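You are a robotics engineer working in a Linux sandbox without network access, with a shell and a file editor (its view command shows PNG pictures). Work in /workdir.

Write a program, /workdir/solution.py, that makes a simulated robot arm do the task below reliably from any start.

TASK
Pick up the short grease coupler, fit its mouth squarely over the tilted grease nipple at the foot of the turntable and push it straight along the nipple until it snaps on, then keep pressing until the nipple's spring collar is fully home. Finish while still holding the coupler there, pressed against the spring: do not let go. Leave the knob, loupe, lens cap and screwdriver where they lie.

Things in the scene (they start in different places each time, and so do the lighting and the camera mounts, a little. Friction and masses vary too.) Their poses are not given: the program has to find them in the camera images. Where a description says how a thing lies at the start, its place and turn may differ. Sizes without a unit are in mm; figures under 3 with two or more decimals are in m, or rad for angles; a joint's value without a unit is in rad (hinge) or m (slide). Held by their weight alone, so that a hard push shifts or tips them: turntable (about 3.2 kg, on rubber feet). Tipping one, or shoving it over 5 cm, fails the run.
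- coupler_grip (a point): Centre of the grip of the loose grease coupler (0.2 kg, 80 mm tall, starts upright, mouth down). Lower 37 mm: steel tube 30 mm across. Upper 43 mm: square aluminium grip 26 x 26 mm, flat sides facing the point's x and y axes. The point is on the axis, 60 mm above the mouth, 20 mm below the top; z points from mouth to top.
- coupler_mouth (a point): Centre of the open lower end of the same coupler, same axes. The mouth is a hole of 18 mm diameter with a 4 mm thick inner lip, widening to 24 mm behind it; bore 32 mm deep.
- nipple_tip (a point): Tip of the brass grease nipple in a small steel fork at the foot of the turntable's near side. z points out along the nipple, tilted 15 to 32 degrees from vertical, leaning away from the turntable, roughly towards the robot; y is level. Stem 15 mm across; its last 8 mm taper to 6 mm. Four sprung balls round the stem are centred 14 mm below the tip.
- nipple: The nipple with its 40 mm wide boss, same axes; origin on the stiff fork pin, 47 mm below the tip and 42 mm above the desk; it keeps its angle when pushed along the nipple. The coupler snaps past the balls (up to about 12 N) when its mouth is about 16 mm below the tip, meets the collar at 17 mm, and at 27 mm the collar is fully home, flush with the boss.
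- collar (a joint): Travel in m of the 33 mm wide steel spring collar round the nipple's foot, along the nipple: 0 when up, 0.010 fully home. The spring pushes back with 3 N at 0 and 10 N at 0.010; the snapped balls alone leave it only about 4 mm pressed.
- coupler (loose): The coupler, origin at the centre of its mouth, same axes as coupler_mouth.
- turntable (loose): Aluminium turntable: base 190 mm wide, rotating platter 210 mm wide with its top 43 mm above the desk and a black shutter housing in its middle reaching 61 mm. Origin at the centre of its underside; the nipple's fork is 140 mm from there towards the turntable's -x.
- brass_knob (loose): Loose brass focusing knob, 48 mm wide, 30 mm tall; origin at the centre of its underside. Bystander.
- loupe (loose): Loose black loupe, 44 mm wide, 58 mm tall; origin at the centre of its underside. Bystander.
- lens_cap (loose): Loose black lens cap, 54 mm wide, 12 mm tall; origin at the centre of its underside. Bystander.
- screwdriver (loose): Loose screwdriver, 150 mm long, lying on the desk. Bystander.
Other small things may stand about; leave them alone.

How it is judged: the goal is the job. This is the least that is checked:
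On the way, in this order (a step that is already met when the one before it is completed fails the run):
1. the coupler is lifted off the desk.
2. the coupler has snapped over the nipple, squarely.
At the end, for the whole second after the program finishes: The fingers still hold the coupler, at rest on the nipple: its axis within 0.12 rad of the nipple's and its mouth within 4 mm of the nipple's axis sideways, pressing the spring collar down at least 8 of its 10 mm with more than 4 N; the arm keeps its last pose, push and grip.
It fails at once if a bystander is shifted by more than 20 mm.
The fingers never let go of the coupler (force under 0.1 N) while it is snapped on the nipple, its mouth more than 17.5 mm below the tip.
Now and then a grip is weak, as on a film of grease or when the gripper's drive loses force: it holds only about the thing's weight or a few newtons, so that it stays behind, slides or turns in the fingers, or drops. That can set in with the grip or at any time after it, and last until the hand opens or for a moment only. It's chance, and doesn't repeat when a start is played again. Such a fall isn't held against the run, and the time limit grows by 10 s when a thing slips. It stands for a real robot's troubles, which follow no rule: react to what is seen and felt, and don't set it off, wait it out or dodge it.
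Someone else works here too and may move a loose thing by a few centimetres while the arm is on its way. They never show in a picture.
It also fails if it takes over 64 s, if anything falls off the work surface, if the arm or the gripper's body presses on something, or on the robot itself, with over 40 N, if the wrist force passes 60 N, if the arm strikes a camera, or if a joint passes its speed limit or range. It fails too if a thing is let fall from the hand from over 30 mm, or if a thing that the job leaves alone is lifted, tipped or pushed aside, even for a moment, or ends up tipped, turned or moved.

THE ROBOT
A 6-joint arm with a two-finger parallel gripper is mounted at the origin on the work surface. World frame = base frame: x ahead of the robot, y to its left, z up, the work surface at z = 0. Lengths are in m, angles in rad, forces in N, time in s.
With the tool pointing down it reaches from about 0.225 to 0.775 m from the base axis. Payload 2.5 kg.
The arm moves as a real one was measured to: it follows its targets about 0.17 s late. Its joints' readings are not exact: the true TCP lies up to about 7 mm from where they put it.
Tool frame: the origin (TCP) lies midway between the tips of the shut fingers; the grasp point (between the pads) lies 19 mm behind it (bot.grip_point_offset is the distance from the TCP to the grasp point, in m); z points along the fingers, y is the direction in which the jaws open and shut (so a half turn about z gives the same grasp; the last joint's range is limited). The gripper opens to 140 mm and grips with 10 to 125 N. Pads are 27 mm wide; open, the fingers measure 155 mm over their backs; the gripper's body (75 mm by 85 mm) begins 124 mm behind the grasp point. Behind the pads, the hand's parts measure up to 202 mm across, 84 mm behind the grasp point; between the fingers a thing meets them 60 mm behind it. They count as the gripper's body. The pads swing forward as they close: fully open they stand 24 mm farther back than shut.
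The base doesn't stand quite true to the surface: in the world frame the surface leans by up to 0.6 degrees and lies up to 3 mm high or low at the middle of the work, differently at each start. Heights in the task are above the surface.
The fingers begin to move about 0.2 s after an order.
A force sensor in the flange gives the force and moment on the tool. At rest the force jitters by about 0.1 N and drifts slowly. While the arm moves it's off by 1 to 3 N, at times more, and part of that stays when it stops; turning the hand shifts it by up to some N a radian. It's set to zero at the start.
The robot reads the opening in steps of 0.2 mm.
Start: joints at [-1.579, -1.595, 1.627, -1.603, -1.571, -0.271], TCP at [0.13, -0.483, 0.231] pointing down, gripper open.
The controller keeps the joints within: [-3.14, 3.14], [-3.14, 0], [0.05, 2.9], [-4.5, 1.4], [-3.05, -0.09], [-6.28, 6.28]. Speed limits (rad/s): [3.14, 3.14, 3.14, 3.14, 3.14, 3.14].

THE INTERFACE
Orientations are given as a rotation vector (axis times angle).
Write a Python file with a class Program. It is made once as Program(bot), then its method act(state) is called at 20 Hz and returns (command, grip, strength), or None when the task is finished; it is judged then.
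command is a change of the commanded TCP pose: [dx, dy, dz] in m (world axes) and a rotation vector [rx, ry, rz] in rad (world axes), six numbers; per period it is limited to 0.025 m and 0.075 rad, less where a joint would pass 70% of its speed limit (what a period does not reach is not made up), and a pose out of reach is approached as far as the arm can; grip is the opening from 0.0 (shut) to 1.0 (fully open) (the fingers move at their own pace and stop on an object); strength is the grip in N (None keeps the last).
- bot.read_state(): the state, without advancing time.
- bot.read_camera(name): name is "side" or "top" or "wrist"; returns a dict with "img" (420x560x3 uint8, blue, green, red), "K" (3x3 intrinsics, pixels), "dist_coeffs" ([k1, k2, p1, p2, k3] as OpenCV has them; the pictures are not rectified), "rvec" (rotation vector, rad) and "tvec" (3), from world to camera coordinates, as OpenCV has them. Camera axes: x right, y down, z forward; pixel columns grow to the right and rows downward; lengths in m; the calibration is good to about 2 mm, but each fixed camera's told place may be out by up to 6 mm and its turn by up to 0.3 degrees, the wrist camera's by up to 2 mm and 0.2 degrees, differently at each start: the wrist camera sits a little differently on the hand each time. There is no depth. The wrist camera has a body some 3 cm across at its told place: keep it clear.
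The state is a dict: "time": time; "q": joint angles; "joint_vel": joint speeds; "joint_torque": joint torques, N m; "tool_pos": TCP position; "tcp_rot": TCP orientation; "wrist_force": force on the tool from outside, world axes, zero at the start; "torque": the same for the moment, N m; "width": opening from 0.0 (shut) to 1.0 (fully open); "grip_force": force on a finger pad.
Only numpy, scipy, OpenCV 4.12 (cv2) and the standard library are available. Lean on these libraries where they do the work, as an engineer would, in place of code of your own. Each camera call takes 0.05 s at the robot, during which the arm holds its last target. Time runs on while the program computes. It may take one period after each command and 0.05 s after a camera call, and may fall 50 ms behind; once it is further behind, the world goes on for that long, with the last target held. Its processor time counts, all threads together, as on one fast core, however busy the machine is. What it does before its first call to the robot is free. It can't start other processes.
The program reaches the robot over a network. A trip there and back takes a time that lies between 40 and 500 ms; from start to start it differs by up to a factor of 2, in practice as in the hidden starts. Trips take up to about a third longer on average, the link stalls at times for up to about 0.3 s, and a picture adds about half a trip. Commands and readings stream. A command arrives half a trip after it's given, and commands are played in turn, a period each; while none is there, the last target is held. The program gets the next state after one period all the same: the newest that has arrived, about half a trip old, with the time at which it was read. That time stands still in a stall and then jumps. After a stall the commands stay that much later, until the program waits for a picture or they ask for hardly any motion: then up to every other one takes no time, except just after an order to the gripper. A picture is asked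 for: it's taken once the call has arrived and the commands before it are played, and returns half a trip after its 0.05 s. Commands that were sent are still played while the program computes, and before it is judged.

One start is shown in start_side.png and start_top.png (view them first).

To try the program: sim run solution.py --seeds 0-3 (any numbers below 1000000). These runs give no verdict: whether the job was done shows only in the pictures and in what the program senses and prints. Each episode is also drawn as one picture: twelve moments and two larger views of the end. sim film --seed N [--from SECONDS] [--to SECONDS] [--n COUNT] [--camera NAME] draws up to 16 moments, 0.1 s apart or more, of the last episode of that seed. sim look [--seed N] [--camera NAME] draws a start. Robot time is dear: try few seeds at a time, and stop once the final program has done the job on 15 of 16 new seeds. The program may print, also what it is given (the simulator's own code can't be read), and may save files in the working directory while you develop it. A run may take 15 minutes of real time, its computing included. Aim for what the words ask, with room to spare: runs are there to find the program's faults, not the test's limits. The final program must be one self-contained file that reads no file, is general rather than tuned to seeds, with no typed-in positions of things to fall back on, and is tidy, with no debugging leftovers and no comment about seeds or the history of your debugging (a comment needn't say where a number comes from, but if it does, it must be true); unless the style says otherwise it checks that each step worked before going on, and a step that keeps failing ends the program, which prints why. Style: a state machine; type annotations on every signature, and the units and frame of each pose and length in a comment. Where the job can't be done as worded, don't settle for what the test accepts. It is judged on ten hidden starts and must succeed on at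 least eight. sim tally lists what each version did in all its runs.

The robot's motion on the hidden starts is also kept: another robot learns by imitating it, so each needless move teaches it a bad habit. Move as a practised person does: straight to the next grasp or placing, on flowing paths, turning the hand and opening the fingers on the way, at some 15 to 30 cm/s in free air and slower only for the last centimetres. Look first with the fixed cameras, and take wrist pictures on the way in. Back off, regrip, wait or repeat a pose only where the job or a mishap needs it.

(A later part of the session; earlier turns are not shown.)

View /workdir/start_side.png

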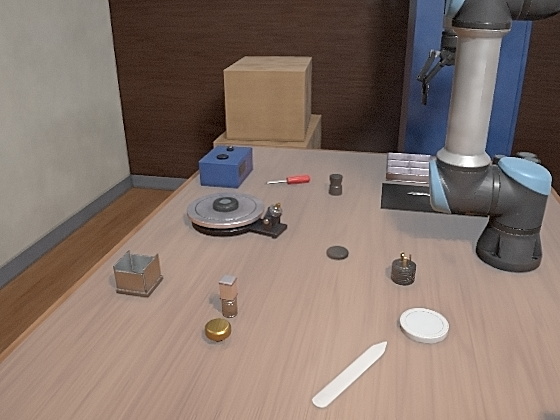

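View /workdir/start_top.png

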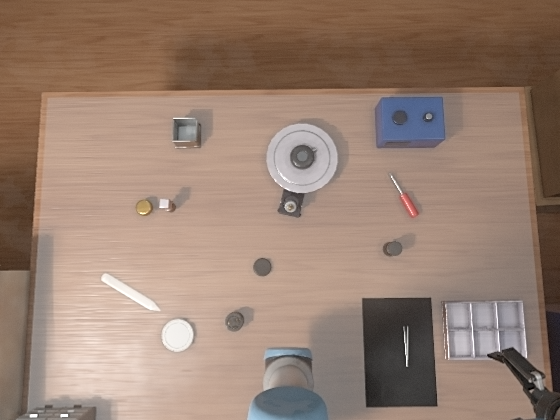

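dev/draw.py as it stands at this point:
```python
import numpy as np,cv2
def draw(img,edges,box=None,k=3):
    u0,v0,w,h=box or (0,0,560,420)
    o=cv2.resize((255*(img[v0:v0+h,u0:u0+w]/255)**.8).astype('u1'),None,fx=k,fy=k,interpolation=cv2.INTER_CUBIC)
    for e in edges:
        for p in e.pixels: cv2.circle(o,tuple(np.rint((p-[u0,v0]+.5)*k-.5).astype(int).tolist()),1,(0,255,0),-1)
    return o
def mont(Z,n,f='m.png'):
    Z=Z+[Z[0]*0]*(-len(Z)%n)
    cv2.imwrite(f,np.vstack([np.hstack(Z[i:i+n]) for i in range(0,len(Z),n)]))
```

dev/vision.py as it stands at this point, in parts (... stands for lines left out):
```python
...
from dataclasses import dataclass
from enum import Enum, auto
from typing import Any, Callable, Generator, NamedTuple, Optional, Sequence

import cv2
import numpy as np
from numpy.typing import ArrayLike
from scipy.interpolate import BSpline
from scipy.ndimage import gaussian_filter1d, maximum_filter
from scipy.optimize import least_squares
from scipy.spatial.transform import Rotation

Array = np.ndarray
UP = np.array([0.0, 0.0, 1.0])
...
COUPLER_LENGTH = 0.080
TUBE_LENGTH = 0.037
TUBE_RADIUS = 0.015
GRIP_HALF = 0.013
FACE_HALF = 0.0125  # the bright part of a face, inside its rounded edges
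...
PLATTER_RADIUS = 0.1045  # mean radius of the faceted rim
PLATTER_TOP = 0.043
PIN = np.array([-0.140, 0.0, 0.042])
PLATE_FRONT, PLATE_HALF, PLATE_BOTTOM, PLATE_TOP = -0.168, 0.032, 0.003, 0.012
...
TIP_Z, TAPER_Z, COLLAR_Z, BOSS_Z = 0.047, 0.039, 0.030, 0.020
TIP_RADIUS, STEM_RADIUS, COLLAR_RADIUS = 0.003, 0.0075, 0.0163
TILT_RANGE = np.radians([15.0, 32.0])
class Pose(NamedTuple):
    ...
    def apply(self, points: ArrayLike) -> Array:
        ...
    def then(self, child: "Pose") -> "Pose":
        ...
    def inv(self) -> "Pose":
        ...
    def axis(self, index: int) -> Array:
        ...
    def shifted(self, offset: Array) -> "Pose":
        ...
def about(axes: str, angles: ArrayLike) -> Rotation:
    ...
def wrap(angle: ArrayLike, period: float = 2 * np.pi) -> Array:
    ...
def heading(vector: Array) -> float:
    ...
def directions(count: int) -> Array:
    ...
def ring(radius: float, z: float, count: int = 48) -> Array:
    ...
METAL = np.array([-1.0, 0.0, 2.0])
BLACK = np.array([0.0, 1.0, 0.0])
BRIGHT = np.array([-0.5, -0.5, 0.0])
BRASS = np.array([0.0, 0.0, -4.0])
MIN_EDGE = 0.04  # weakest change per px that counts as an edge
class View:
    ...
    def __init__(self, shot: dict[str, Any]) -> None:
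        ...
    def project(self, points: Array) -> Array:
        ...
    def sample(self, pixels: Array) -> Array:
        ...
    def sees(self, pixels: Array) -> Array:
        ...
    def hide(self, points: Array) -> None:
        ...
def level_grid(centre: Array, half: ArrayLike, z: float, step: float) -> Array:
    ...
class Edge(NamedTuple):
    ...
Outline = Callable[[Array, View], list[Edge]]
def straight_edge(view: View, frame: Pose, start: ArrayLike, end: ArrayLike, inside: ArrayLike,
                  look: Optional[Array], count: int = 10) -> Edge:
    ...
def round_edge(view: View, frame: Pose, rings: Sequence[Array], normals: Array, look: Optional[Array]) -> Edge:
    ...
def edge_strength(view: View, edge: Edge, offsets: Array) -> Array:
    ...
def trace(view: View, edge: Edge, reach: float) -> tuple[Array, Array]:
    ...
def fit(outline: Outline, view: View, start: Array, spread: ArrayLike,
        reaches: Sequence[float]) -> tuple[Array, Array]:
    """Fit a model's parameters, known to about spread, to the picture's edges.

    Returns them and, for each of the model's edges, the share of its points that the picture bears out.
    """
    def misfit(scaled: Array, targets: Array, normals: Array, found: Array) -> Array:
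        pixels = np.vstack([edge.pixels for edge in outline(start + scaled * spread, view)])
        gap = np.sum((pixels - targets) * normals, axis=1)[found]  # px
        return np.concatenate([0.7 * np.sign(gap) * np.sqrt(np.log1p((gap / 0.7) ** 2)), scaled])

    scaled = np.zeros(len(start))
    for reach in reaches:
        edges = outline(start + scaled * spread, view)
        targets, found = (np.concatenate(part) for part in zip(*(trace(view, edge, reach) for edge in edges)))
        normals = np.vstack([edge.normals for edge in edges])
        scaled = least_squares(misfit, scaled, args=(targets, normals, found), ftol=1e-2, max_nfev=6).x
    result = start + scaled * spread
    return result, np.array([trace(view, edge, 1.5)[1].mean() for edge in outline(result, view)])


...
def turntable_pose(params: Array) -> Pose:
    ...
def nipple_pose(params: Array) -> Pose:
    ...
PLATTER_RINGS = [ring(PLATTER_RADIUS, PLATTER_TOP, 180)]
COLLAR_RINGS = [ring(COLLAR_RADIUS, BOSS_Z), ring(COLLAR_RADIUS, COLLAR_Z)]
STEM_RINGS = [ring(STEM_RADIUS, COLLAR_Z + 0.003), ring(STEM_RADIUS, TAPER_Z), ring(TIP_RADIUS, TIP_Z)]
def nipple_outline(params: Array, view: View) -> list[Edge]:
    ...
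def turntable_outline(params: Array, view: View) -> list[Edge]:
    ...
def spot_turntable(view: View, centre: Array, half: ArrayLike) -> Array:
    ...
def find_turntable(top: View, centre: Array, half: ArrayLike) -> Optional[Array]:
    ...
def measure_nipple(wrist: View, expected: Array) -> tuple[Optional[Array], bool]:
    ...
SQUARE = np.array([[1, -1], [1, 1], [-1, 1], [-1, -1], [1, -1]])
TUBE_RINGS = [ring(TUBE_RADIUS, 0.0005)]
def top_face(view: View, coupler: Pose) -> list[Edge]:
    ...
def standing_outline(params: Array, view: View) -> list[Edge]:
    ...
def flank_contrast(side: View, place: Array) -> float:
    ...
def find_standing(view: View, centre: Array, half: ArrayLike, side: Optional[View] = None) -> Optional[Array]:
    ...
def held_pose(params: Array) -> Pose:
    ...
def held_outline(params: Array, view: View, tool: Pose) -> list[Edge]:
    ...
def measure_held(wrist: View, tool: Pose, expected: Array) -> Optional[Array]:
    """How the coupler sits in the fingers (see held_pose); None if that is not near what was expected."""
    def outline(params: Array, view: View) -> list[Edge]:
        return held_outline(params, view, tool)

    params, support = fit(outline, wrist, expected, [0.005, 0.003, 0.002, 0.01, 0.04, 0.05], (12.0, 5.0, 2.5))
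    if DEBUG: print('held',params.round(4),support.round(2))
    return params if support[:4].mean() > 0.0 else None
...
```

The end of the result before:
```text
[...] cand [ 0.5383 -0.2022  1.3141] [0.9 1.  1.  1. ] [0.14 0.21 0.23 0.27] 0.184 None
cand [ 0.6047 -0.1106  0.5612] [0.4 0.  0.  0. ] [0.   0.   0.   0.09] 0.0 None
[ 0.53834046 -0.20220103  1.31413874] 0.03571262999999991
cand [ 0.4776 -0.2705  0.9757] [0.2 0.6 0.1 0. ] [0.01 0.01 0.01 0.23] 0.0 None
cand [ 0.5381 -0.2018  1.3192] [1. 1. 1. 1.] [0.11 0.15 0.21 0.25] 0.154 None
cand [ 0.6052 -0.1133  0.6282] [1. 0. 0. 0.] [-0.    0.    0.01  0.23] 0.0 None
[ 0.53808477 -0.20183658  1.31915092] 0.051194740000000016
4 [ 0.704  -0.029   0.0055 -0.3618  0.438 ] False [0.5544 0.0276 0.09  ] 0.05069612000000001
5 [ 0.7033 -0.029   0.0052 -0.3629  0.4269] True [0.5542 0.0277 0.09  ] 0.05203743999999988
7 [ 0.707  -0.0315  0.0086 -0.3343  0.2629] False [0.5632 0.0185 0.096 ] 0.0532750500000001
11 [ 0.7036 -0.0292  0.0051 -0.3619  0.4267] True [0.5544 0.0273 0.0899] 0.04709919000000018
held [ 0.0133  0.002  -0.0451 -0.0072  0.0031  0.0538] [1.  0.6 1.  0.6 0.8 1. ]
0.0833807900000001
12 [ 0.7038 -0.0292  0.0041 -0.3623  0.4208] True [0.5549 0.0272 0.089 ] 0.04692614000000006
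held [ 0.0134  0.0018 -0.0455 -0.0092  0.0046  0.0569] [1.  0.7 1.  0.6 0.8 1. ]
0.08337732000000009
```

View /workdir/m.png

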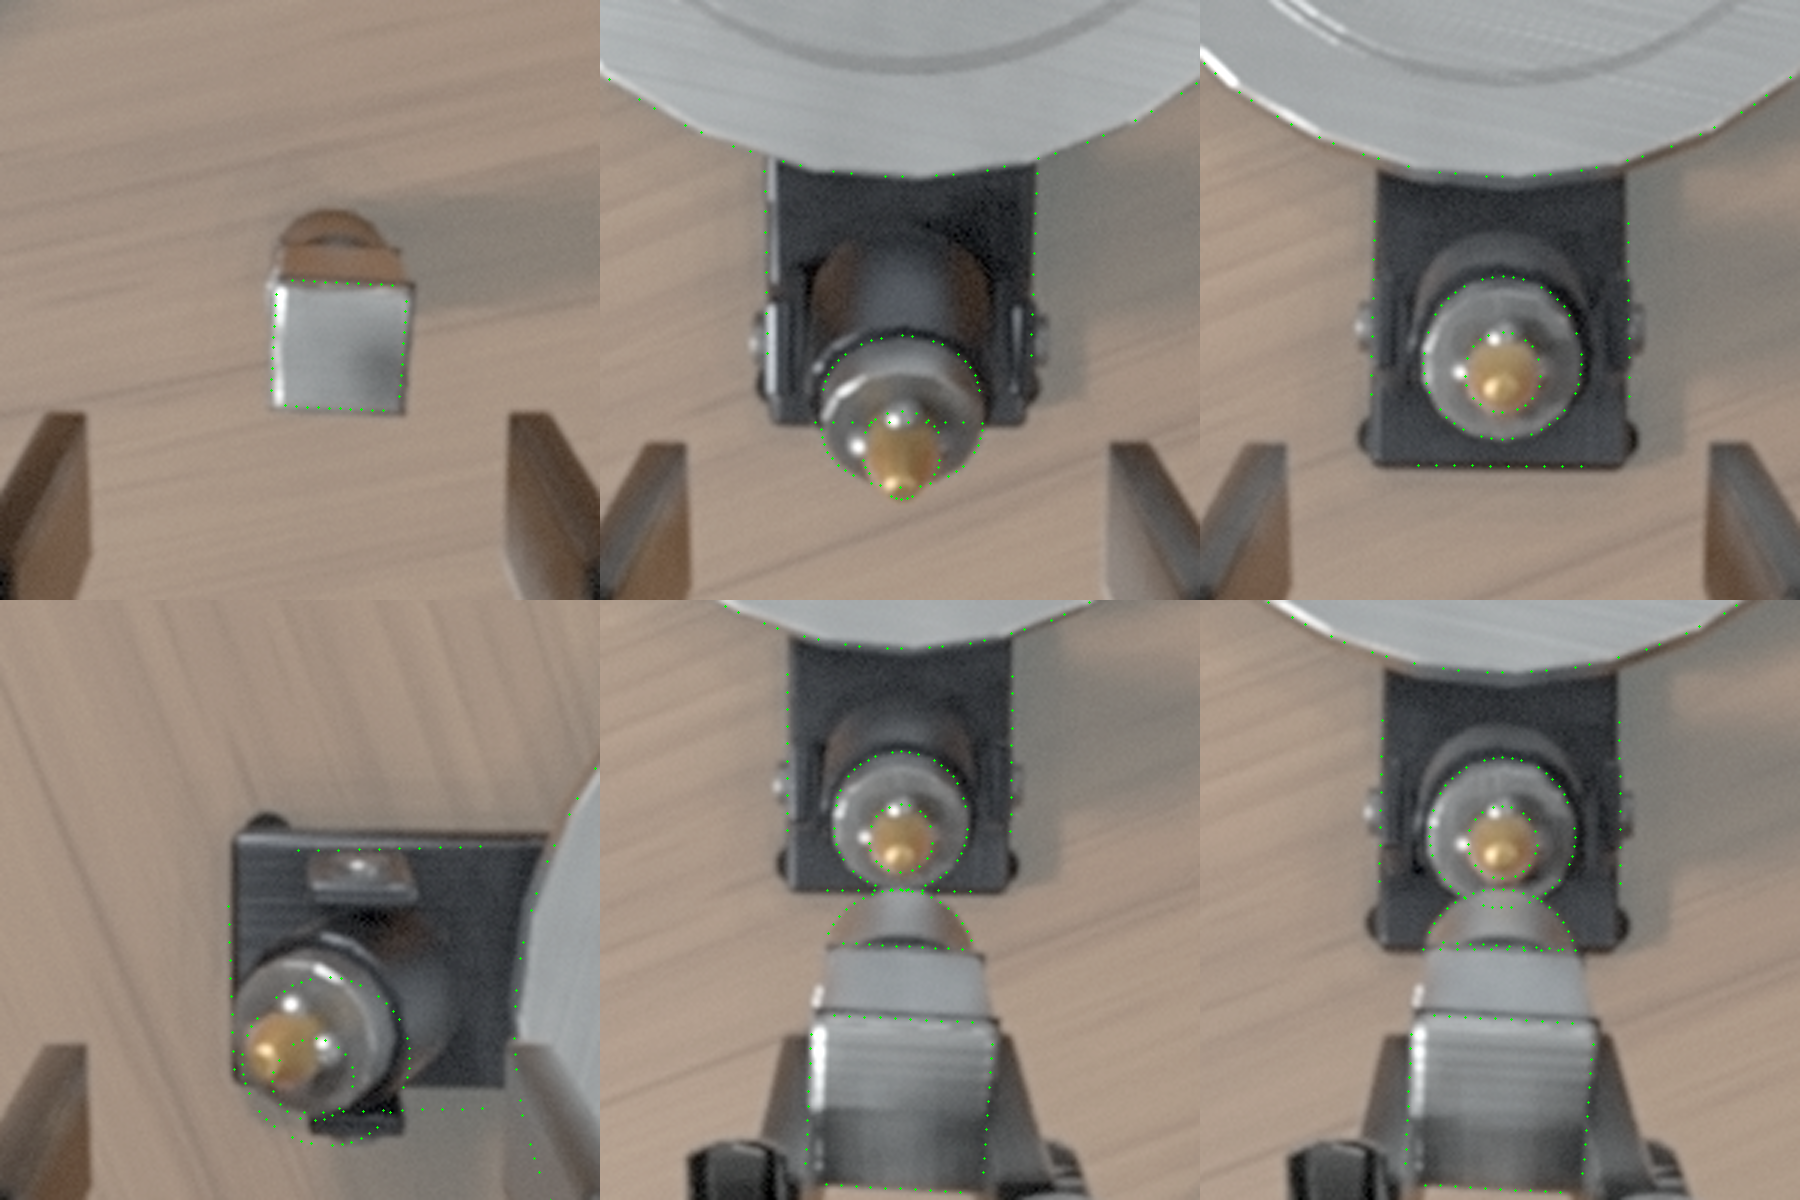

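```bash
cd /workdir; python3 - <<'E'
s=open('dev/vision.py').read()
s=s.replace("normals: Array, found: Array) -> Array:","normals: Array, found: Array, slack: float) -> Array:")
s=s.replace("0.7 * np.sign(gap) * np.sqrt(np.log1p((gap / 0.7) ** 2))","slack * np.sign(gap) * np.sqrt(np.log1p((gap / slack) ** 2))")
s=s.replace("args=(targets, normals, found), ftol=1e-2, max_nfev=6)","args=(targets, normals, found, reach / 3), ftol=1e-2, max_nfev=8)")
s=s.replace("support[:4].mean() > 0.0","support[:4].mean() > 0.6 and support[4:].max() > 0.5")
s=s.replace("from scipy.interpolate import BSpline","from scipy.interpolate import BPoly")
open('dev/vision.py','w').write(s)
E
cat > dev/ctl.py <<'E'


# ---------------------------------------------------------------- the robot

PERIOD = 0.05  # s
STROKE = 0.140  # m, the jaws fully open
REACH_CENTRE, REACH_HALF = np.array([0.50, 0.0]), np.array([0.28, 0.60])  # m, world: the area searched
CRUISE, ACCELERATION, TURN_RATE = 0.30, 0.7, 1.3  # m/s, m/s^2, rad/s

LOOK_OPENING, GRASP_OPENING = 0.095, 0.052  # m between the pads
GRIP_STRENGTH = 70.0  # N
LOOK_HEIGHT = 0.110  # m, world: the TCP when the wrist camera looks at the standing coupler
GRASP_HEIGHT = 0.048  # m, the TCP above the mouth: the fingertips end just above the tube
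HOVER = np.array([-0.020, 0.0, 0.050])  # m from the tip, coupler axes: here the coupler doesn't hide the nipple

PRESS_FORCE = 22.0  # N along the nipple: well over the snap's 12 N and the spring's 10 N
HOME_DEPTH = 0.027  # m, the mouth below the tip

Motion = Generator[Array, None, None]


class State(Enum):
    SURVEY = auto()
    REACH = auto()
    GRASP = auto()
    CARRY = auto()
    AIM = auto()
    PUSH = auto()
    DONE = auto()
    FAILED = auto()


Step = Generator[Array, None, State]


def pointing_down(yaw: float) -> Rotation:
    """The tool's orientation (world) with its x axis at this heading."""
    return about("z", yaw) * about("x", np.pi)


class Program:
    def __init__(self, bot: Any) -> None:
        self.bot = bot
        self.now: dict[str, Any] = bot.read_state()
        self.target = self.tool()  # commanded TCP, world
        self.opening = STROKE  # m, commanded
        self.commands = self.run()

    def act(self, state: dict[str, Any]) -> Optional[tuple[Array, float, float]]:
        self.now = state
        command = next(self.commands, None)
        return None if command is None else (command, self.opening / STROKE, GRIP_STRENGTH)

    def run(self) -> Motion:
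        state = State.SURVEY
        while state not in (State.DONE, State.FAILED):
            self.state = state
            print(state, self.now['time'])
            state = yield from getattr(self, state.name.lower())()

    def tool(self) -> Pose:
        return Pose(np.array(self.now["tool_pos"]), Rotation.from_rotvec(self.now["tcp_rot"]))

    def force(self) -> Array:
        return np.array(self.now["wrist_force"])

    def look(self, camera: str) -> View:
        view = View(self.bot.read_camera(camera))
        self.now = self.bot.read_state()
        return view

    def step_to(self, pose: Pose) -> Array:
        command = np.concatenate([pose.pos - self.target.pos, (pose.rot * self.target.rot.inv()).as_rotvec()])
        self.target = pose
        return command

    def glide(self, goal: Pose, guides: Sequence[Array] = (), speed: float = CRUISE, end_speed: float = 0.0,
              turn: tuple[float, float] = (0.0, 0.9), stop: Callable[[], bool] = lambda: False) -> Motion:
        start = self.target
        path = BPoly(np.array([start.pos, *guides, goal.pos])[:, None], [0, 1])(np.linspace(0, 1, 200))
        pieces = np.linalg.norm(np.diff(path, axis=0), axis=1) + 1e-9
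        gone = np.append(0.0, np.cumsum(pieces))
        speeds = np.sqrt(np.minimum(2 * ACCELERATION * gone, end_speed ** 2 + ACCELERATION * (gone[-1] - gone))).clip(max=speed)
        times = np.append(0.0, np.cumsum(2 * pieces / (speeds[1:] + speeds[:-1])))
        rotation = (goal.rot * start.rot.inv()).as_rotvec()
        duration = max(times[-1], 1.5 * np.linalg.norm(rotation) / TURN_RATE / (turn[1] - turn[0]))
        for share in np.linspace(0, 1, int(duration / PERIOD) + 2)[1:]:
            pos = np.array([np.interp(share * times[-1], times, column) for column in path.T])
            turned = np.interp(share, turn, [0, 1])
            yield self.step_to(Pose(pos, Rotation.from_rotvec(turned ** 2 * (3 - 2 * turned) * rotation) * start.rot))
            if stop():
                return

    def wait_for(self, done: Callable[[], bool], limit: float) -> Motion:
        for _ in range(round(limit / PERIOD)):
            if done():
                return
            yield np.zeros(6)

    def holding(self) -> bool:
        return 0.018 < self.now["width"] * STROKE < 0.034

    def survey(self) -> Step:
        top, side, wrist = self.look("top"), self.look("side"), self.look("wrist")
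        self.mount = Pose(wrist.shift, Rotation.from_matrix(wrist.rot)).then(self.tool())
        self.turntable = find_turntable(top, REACH_CENTRE - PIN[:2], REACH_HALF)
        top.hide(nipple_pose(self.turntable).apply(ring(0.025, COLLAR_Z)))
        self.coupler = find_standing(top, REACH_CENTRE, REACH_HALF, side)
        print(self.turntable, self.coupler)
        yield from ()
        return State.REACH

    def reach(self) -> Step:
        handy = (heading(self.target.axis(0)) + self.turntable[3] - np.pi / 2) / 2
        yaw = handy + wrap(self.coupler[2] - handy, np.pi / 2)
        above = Pose(np.append(self.coupler[:2], LOOK_HEIGHT), pointing_down(yaw))
        self.opening = LOOK_OPENING
        yield from self.glide(above, [0.85 * above.pos + 0.15 * self.target.pos + 0.08 * UP], end_speed=0.08)
        return State.GRASP

    def grasp(self) -> Step:
        self.coupler = find_standing(self.look("wrist"), self.coupler, 0.09)
        print(self.coupler)
        yaw = heading(self.target.axis(0))
        goal = Pose(np.append(self.coupler[:2], GRASP_HEIGHT), pointing_down(yaw + wrap(self.coupler[2] - yaw, np.pi / 2)))
        over = np.append(goal.pos[:2], self.target.pos[2])
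        self.opening = GRASP_OPENING
        yield from self.glide(goal, [over, over], speed=0.15, turn=(0.0, 0.6))
        self.opening = 0.0
        yield from self.wait_for(lambda: self.now["grip_force"] > 0.4 * GRIP_STRENGTH and self.holding(), 2.0)
        self.held = np.array([0.0, 0.0, GRASP_HEIGHT - COUPLER_LENGTH, 0.0, 0.0, 0.0])
        return State.CARRY

    def tool_for(self, mouth: ArrayLike) -> Pose:
        tip = nipple_pose(self.turntable).then(Pose(TIP_Z * UP, about("z", -np.pi / 2)))
        return Pose(tip.apply(mouth), tip.rot).then(held_pose(self.held).inv())

    def carry(self) -> Step:
        goal = self.tool_for(HOVER)
        up = np.append(self.target.pos[:2], goal.pos[2])
        yield from self.glide(goal, [up - 0.03 * UP, up + 0.02 * UP, 0.2 * up + 0.8 * goal.pos + 0.02 * UP], turn=(0.15, 0.9))
        return State.AIM

    def aim(self) -> Step:
        wrist = self.look("wrist")
        tool = Pose(wrist.eye, Rotation.from_matrix(wrist.rot.T)).then(self.mount)
        wrist.hide(tool.then(held_pose(self.held)).apply(np.vstack([ring(0.019, 0.0), ring(0.023, COUPLER_LENGTH)])))
        wrist.hide(tool.apply([[0.016, y * s, z] for s in (-1, 1) for y, z in ((0.024, 0.0), (0.06, -0.05), (0.06, -0.13))]))
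        self.turntable, ok = measure_nipple(wrist, self.turntable)
        self.mask = wrist.clear.copy()
        wrist.clear[:] = 1
        self.held[2] -= self.turntable[2]
        self.held = measure_held(wrist, tool, self.held)
        print(self.turntable, ok, self.held)
        yield from self.glide(self.tool_for(0.006 * UP), [self.tool_for(0.035 * UP).pos, self.tool_for(0.025 * UP).pos], speed=0.12, end_speed=0.015, turn=(0, 0.7))
        return State.PUSH

    def push(self) -> Step:
        axis = -nipple_pose(self.turntable).axis(2)
        self.origin = origin = self.tool_for(0 * UP).pos
        self.axis = axis
        zero = self.force()
        for _ in range(400):
            depth = (self.target.pos - origin) @ axis
            if (self.tool().pos - origin) @ axis < -0.002:
                zero += 0.3 * (self.force() - zero)
            if -(self.force() - zero) @ axis > 19:
                break
            yield self.step_to(self.target.shifted(axis * PERIOD * (0.012 if depth < 0.010 else 0.004 if depth < 0.023 else 0.002)))
        yield from self.wait_for(lambda: False, 1.5)
        return State.DONE
E
cat > dev/tail.py <<'E'


import pickle as _pk
np.set_printoptions(precision=4, suppress=True, linewidth=160)
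DEBUG=False
_Base = Program
class _Bot:
    def __init__(s, b): s.b = b; s.pics = []
    def read_state(s): return s.b.read_state()
    def read_camera(s, n):
        c = s.b.read_camera(n); s.pics.append(dict(c, name=n, state=s.b.read_state(), phase=s.p.state.name)); return c
class Program(_Base):
    def __init__(s, bot):
        b = _Bot(bot); b.p = s; s.log = []
        super().__init__(b)
    def act(s, st):
        try:
            r = super().act(st)
        except Exception:
            import traceback; print(traceback.format_exc()); r = None
        s.log.append((st, s.target.pos.copy(), s.state.name))
        if r is None:
            s.bot.read_camera('wrist'); s.bot.read_camera('side')
            key = '%05d' % (abs(np.ravel(s.bot.pics[0]['tvec'])[0]) * 1e7 % 1e5)
            d = {k: v for k, v in vars(s).items() if isinstance(v, np.ndarray)}
            d['mount'] = (s.mount.pos, s.mount.rot.as_rotvec())
            _pk.dump((s.bot.pics, s.log, d), open(f'data/r{key}.pkl', 'wb')); print('KEY', key)
        return r
E
cat dev/vision.py dev/ctl.py dev/tail.py > dev/run.py; sim run dev/run.py --seeds 0-2
```

```text
seed 0: ran (16.57 s, 0.24 s of it while the program computed)
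  peaks (forces smoothed over 0.04 s; joint_speed as a share of its limit): {'wrist_N': 27.28, 'joint_speed': 0.38}
  printed:
    State.SURVEY 0.0
    [ 0.7496  0.0579  0.     -0.4413  0.4102] [ 0.5478 -0.2727  1.0601]
    State.REACH 0.775
    State.GRASP 3.0333
    [ 0.5476 -0.2704  1.0917]
    State.CARRY 4.5667
    State.AIM 6.9167
    [ 0.7462  0.063   0.0137 -0.4299  0.4969] True [ 0.0039  0.0012 -0.0467 -0.0022 -0.0096  0.0134]
    State.PUSH 7.9333
    KEY 48827
seed 1: ran (9.88 s, 0.25 s of it while the program computed)
  peaks (forces smoothed over 0.04 s; joint_speed as a share of its limit): {'wrist_N': 4.56, 'joint_speed': 0.33}
  printed:
    State.SURVEY 0.0
    [ 0.7293  0.0277 -0.      0.4067  0.4101] [0.5661 0.2764 0.1144]
    State.REACH 0.6333
    State.GRASP 4.25
    [0.5729 0.2736 0.0492]
    State.CARRY 5.7417
    State.AIM 7.7417
    [0.736  0.0195 0.0054 0.4079 0.3494] True None
    Traceback (most recent call last):
      File "/workdir/dev/run.py", line 556, in act
        r = super().act(st)
      File "/workdir/dev/run.py", line 418, in act
        command = next(self.commands, None)
      File "/workdir/dev/run.py", line 426, in run
        state = yield from getattr(self, state.name.lower())()
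                ^^^^^^^^^^^^^^^^^^^^^^^^^^^^^^^^^^^^^^^^^^^^^^
      File "/workdir/dev/run.py", line 522, in aim
        yield from self.glide(self.tool_for(0.006 * UP), [self.tool_for(0.035 * UP).pos, self.tool_for(0.025 * UP).pos], speed=0.12, end_speed=0.015, turn=(0, 0.7))
                              ~~~~~~~~~~~~~^^^^^^^^^^^^
      File "/workdir/dev/run.py", line 503, in tool_for
        return Pose(tip.apply(mouth), tip.rot).then(held_pose(self.held).inv())
                                                    ~~~~~~~~~^^^^^^^^^^^
      File "/workdir/dev/run.py", line 344, in held_pose
        rot = Rotation.from_rotvec(params[3:]) * about("x", np.pi)
                                   ~~~~~~^^^^
    TypeError: 'NoneType' object is not subscriptable
    
    KEY 69258
seed 2: ran (17.5 s, 0.3 s of it while the program computed)
  peaks (forces smoothed over 0.04 s; joint_speed as a share of its limit): {'wrist_N': 29.2, 'joint_speed': 0.33}; upsets: ['coupler was moved 19 mm at 3.1 s']
  printed:
    State.SURVEY 0.0
    [ 0.7097 -0.0269  0.     -0.3621  0.4102] [ 0.5275 -0.1888  1.3144]
    State.REACH 0.9667
    State.GRASP 3.3333
    [ 0.5401 -0.1967  1.3279]
    State.CARRY 5.0917
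    State.AIM 6.9417
    [ 0.7046 -0.0235  0.0072 -0.3615  0.4265] True [ 0.0036  0.0019 -0.0398  0.0025 -0.0297 -0.0007]
    State.PUSH 8.0333
    KEY 29526
seed 0 drawn, picture: /workdir/pics/film_7_0.png
seed 1 drawn, picture: /workdir/pics/film_7_1.png
seed 2 drawn, picture: /workdir/pics/film_7_2.png
3 run
```

```bash
cd /workdir; cat > dev/show.py <<'E'
import sys,pickle
from run import *
from draw import *
import run;run.DEBUG=True
Z=[]
for k in sys.argv[1:]:
    P,L,d=pickle.load(open(f'data/r{k}.pkl','rb'))
    c=[p for p in P if p['phase']=='AIM'][0];v=View(c)
    tool=Pose(v.eye,Rotation.from_matrix(v.rot.T)).then(Pose(d['mount'][0],Rotation.from_rotvec(d['mount'][1])))
    h=np.array([0,0,-.032-d['turntable'][2],0,0,0]);measure_held(v,tool,h)
    E=turntable_outline(d['turntable'],v)+held_outline(d.get('held',h),v,tool)
    Z+=[draw(c['img'],E,(140,0,420,420),600/420),draw(c['img'],E,(183,125,200,200)),draw(P[-2]['img'],[],(183,125,200,200))]
mont(Z,3)
E
cat > dev/force.py <<'E'
import sys,pickle,numpy as np
np.set_printoptions(precision=1,suppress=True,linewidth=160)
for k in sys.argv[2:]:
    P,L,d=pickle.load(open(f'data/r{k}.pkl','rb'));a=d['axis'];o=d['origin'];y=np.cross(a,[0,0,1]);y/=np.linalg.norm(y);M=np.array([np.cross(y,a),y,a]);print(k)
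    for st,p,s in [l for l in L if l[2] in('PUSH','PRESS')][::int(sys.argv[1])]:
        print('%.2f'%st['time'],M@(p-o)*1e3,M@(st['tool_pos']-o)*1e3,M@st['wrist_force'],'%.1f %.0f'%(st['width']*140,st['grip_force']))
E
python3 dev/show.py 48827 69258 29526; python3 dev/force.py 3 48827 29526
```

View /workdir/m.png

```text
held [ 0.0039  0.0012 -0.0467 -0.0022 -0.0096  0.0134] [1.  1.  0.2 1.  1.  1. ]
held [ 0.0005 -0.0008 -0.0371 -0.0059 -0.0088  0.0059] [0.1  0.7  0.7  0.6  0.   0.25]
held [ 0.0036  0.0019 -0.0398  0.0025 -0.0297 -0.0007] [1.   0.4  1.   0.3  0.7  0.96]
48827
7.93 [ 0.  -0.  -5.4] [  1.1  -2.3 -25.9] [ 2.1 -0.2  3. ] 23.9 70
8.08 [ 0.  -0.  -3.6] [ -0.3  -0.4 -13.6] [ 2.6 -0.   3.4] 23.9 70
8.23 [ 0.  -0.  -1.8] [-0.4  0.  -7.1] [2.8 0.4 2.9] 23.9 70
8.38 [ 0. -0.  0.] [-0.4  0.1 -4.3] [2.5 0.4 2.7] 23.9 70
8.53 [ 0.  -0.   1.8] [-0.4  0.1 -2.4] [2.6 0.  2.9] 23.9 70
8.68 [ 0.  -0.   3.6] [-0.4  0.1 -0.5] [2.5 0.5 3.1] 23.9 70
8.83 [ 0.  -0.   5.4] [-0.4  0.1  1.3] [2.6 0.4 3. ] 23.9 70
8.98 [ 0.  -0.   7.2] [-0.4  0.1  3.1] [2.7 0.7 2.6] 23.9 70
9.13 [ 0. -0.  9.] [-0.4  0.1  4.9] [2.6 0.8 2.8] 23.9 70
9.28 [ 0.  -0.  10.4] [-0.4  0.1  6.7] [2.7 0.9 0.7] 23.9 70
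9.43 [ 0. -0. 11.] [0. 0. 8.] [ 2.   2.6 -6.7] 23.9 71
9.58 [ 0.  -0.  11.6] [0.1 0.2 9.6] [ 1.4  3.7 -6.1] 23.9 71
9.73 [ 0.  -0.  12.2] [-0.2  0.4 10.7] [ 1.7  4.5 -2.9] 23.9 71
9.88 [ 0.  -0.  12.8] [-0.2  0.5 11.5] [ 2.2  4.9 -1.3] 23.9 70
10.03 [ 0.  -0.  13.4] [-0.2  0.6 12.1] [ 2.2  4.6 -1. ] 23.9 70
10.18 [ 0. -0. 14.] [-0.2  0.6 12.8] [ 2.2  4.8 -1.5] 23.9 70
10.33 [ 0.  -0.  14.6] [-0.2  0.6 13.3] [ 2.   4.8 -1.8] 23.9 70
10.48 [ 0.  -0.  15.2] [-0.2  0.6 13.9] [ 2.6  4.5 -0.6] 23.9 70
10.63 [ 0.  -0.  15.8] [-0.2  0.6 14.6] [3.  4.3 0.8] 23.9 70
10.78 [ 0.  -0.  16.4] [-0.3  0.6 15.2] [3.  4.2 1.9] 23.9 70
10.93 [ 0. -0. 17.] [-0.3  0.6 15.9] [3.1 3.9 2.4] 23.9 70
11.08 [ 0.  -0.  17.6] [-0.3  0.5 16.4] [2.5 4.  1.3] 23.9 70
11.23 [ 0.  -0.  18.2] [-0.3  0.4 17. ] [2.2 3.1 0. ] 23.9 70
11.38 [ 0.  -0.  18.8] [-0.2  0.3 17.5] [ 1.8  3.  -1.6] 23.9 70
11.53 [ 0.  -0.  19.4] [-0.1  0.2 17.9] [ 1.8  2.8 -3.8] 23.9 71
11.68 [ 0. -0. 20.] [-0.1  0.1 18.5] [ 2.   2.5 -4.2] 23.9 71
11.83 [ 0.  -0.  20.6] [-0.1  0.1 19. ] [ 1.6  2.8 -4.1] 23.9 71
11.98 [ 0.  -0.  21.2] [-0.1  0.1 19.6] [ 2.   2.6 -4.6] 23.9 71
12.13 [ 0.  -0.  21.8] [-0.   0.1 20.2] [ 1.5  2.9 -4.9] 23.9 71
12.28 [ 0.  -0.  22.4] [-0.   0.1 20.8] [ 1.5  2.9 -5.4] 23.9 71
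12.43 [ 0. -0. 23.] [-0.   0.1 21.4] [ 1.1  2.8 -6.1] 23.9 71
12.58 [ 0.  -0.  23.3] [-0.   0.1 22. ] [ 1.5  2.7 -6.3] 23.9 71
12.73 [ 0.  -0.  23.6] [ 0.   0.1 22.5] [ 1.1  2.9 -6.8] 23.9 71
12.88 [ 0.  -0.  23.9] [ 0.1  0.1 22.9] [ 1.3  2.9 -7.9] 23.9 71
13.03 [ 0.  -0.  24.2] [ 0.1  0.  23. ] [  0.2   3.8 -13. ] 23.9 72
13.18 [ 0.  -0.  24.3] [ 0.3 -0.1 23.1] [ -0.9   4.5 -17.4] 23.9 72
13.33 [ 0.  -0.  24.3] [ 0.4 -0.2 23.2] [ -2.2   5.5 -22.1] 23.9 73
13.48 [ 0.  -0.  24.3] [ 0.4 -0.2 23.3] [ -3.1   5.9 -24.7] 23.9 73
13.63 [ 0.  -0.  24.3] [ 0.4 -0.2 23.3] [ -2.9   6.1 -25.2] 23.9 73
13.78 [ 0.  -0.  24.3] [ 0.4 -0.2 23.3] [ -3.1   5.9 -25.2] 23.9 73
13.93 [ 0.  -0.  24.3] [ 0.4 -0.2 23.3] [ -2.9   5.8 -25.4] 23.9 73
14.08 [ 0.  -0.  24.3] [ 0.4 -0.2 23.3] [ -3.    6.2 -25.2] 23.9 73
14.23 [ 0.  -0.  24.3] [ 0.4 -0.2 23.3] [ -2.8   6.3 -25.3] 23.9 73
14.38 [ 0.  -0.  24.3] [ 0.4 -0.2 23.3] [ -3.2   6.3 -24.9] 23.9 73
14.53 [ 0.  -0.  24.3] [ 0.4 -0.2 23.3] [ -2.7   6.  -25.2] 23.9 73
29526
8.03 [-0.   0.  -5.4] [  0.6  -3.8 -30.5] [-1.5  0.8  0.7] 23.8 70
8.18 [-0.   0.  -3.6] [ -0.2  -0.8 -17. ] [-1.1  1.5  1.5] 23.8 70
8.33 [-0.  -0.  -1.8] [-0.4 -0.1 -8.6] [-1.5  1.1  1.8] 23.8 70
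8.48 [-0. -0. -0.] [-0.4  0.  -5.1] [-0.9  1.   1.5] 23.8 70
8.63 [ 0.  -0.   1.8] [-0.3  0.  -3. ] [-1.3  1.3  1.3] 23.8 70
8.78 [ 0.  -0.   3.6] [-0.3  0.  -1.2] [-1.4  1.   1.6] 23.8 70
8.93 [ 0.  -0.   5.4] [-0.3  0.   0.6] [-1.   0.6  1.5] 23.8 70
9.08 [ 0.  -0.   7.2] [-0.3  0.   2.4] [-1.4  0.6  1.4] 23.8 70
9.23 [ 0. -0.  9.] [-0.3  0.   4.2] [-1.3  1.   1.3] 23.8 70
9.38 [ 0.  -0.  10.4] [-0.3  0.   6. ] [-1.6  1.2  0.8] 23.8 70
9.53 [ 0. -0. 11.] [-0.3  0.   7.8] [-1.1  1.3  0.6] 23.8 70
9.68 [ 0.  -0.  11.6] [ 0.1 -0.1  9.2] [-1.4  0.8 -6.8] 23.8 70
9.83 [ 0.  -0.  12.2] [ 0.3 -0.1 10.1] [-1.8  1.  -8.3] 23.8 71
9.98 [ 0.  -0.  12.8] [ 0.2 -0.1 10.9] [-2.   1.4 -5.9] 23.8 70
10.13 [ 0.  -0.  13.4] [ 0.   0.  11.6] [-1.4  1.7 -3.5] 23.8 70
10.28 [ 0. -0. 14.] [ 0.   0.1 12.3] [-1.2  1.6 -2.7] 23.8 70
10.43 [ 0.  -0.  14.6] [-0.   0.1 12.9] [-0.9  1.9 -2.2] 23.8 70
10.58 [ 0.  -0.  15.2] [-0.   0.1 13.5] [-0.7  2.4 -1.4] 23.8 70
10.73 [ 0.  -0.  15.8] [ 0.   0.1 14.1] [-1.9  2.  -3.9] 23.8 70
10.88 [ 0.  -0.  16.4] [-0.   0.1 14.7] [-1.8  2.7 -3. ] 23.8 70
11.03 [ 0. -0. 17.] [-0.   0.2 15.3] [-0.8  2.5 -1.6] 23.8 70
11.18 [ 0.  -0.  17.6] [-0.   0.2 16. ] [-0.5  2.2 -0.5] 23.8 70
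11.33 [ 0.  -0.  18.2] [-0.1  0.2 16.6] [-0.9  1.9  0.7] 23.8 70
11.48 [ 0.  -0.  18.8] [-0.1  0.2 17.3] [-0.7  2.2  0.4] 23.8 70
11.63 [ 0.  -0.  19.4] [-0.1  0.2 17.8] [-1.7  2.3 -1.4] 23.8 70
11.78 [ 0. -0. 20.] [-0.1  0.2 18.3] [-1.6  2.3 -3.3] 23.8 70
11.93 [ 0.  -0.  20.6] [-0.   0.1 18.9] [-1.7  1.7 -4.7] 23.8 70
12.08 [ 0.  -0.  21.2] [ 0.   0.  19.4] [-1.8  1.9 -5.4] 23.8 70
12.23 [ 0.  -0.  21.8] [ 0.  0. 20.] [-1.7  1.9 -5.7] 23.8 70
12.38 [ 0.  -0.  22.4] [ 0.1  0.  20.6] [-2.2  2.  -6. ] 23.8 70
12.53 [ 0. -0. 23.] [ 0.1  0.  21.2] [-2.3  2.1 -6.3] 23.8 70
12.68 [ 0.  -0.  23.3] [ 0.1  0.  21.7] [-2.6  2.1 -7.1] 23.8 70
12.83 [ 0.  -0.  23.6] [ 0.1  0.  22.3] [-2.5  1.9 -7.6] 23.8 70
12.98 [ 0.  -0.  23.9] [ 0.1  0.  22.8] [-2.8  2.3 -7.3] 23.8 71
13.13 [ 0.  -0.  24.2] [ 0.1  0.  23.1] [-2.7  2.  -8. ] 23.8 71
13.28 [ 0.  -0.  24.5] [ 0.1  0.  23.4] [-2.5  2.1 -7.9] 23.8 71
13.43 [ 0.  -0.  24.8] [ 0.1 -0.  23.7] [-2.8  2.3 -8.4] 23.8 71
13.58 [ 0.  -0.  25.1] [ 0.2 -0.  24. ] [ -3.2   2.4 -10.6] 23.8 71
13.73 [ 0.  -0.  25.4] [ 0.4 -0.1 24.1] [ -3.7   1.9 -14.9] 23.8 71
13.88 [ 0.  -0.  25.6] [ 0.6 -0.2 24.2] [ -4.2   2.  -18.1] 23.8 72
14.03 [ 0.  -0.  25.6] [ 0.8 -0.2 24.3] [ -4.9   2.5 -22. ] 23.8 72
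14.18 [ 0.  -0.  25.6] [ 1.  -0.3 24.3] [ -6.3   2.6 -27.2] 23.8 73
14.33 [ 0.  -0.  25.6] [ 1.  -0.3 24.4] [ -6.8   2.5 -29.2] 23.8 73
14.48 [ 0.  -0.  25.6] [ 1.  -0.3 24.4] [ -7.    2.8 -29.1] 23.8 73
14.63 [ 0.  -0.  25.6] [ 1.  -0.3 24.4] [ -6.6   3.  -29.1] 23.8 73
14.78 [ 0.  -0.  25.6] [ 1.  -0.3 24.4] [ -6.9   2.9 -28.8] 23.8 73
14.93 [ 0.  -0.  25.6] [ 1.  -0.3 24.4] [ -6.8   2.6 -28.7] 23.8 73
15.08 [ 0.  -0.  25.6] [ 1.  -0.3 24.4] [ -7.    3.  -29.1] 23.8 73
15.23 [ 0.  -0.  25.6] [ 1.  -0.3 24.4] [ -6.8   2.9 -29. ] 23.8 73
15.38 [ 0.  -0.  25.6] [ 1.  -0.3 24.4] [ -7.    2.6 -29. ] 23.8 73
```

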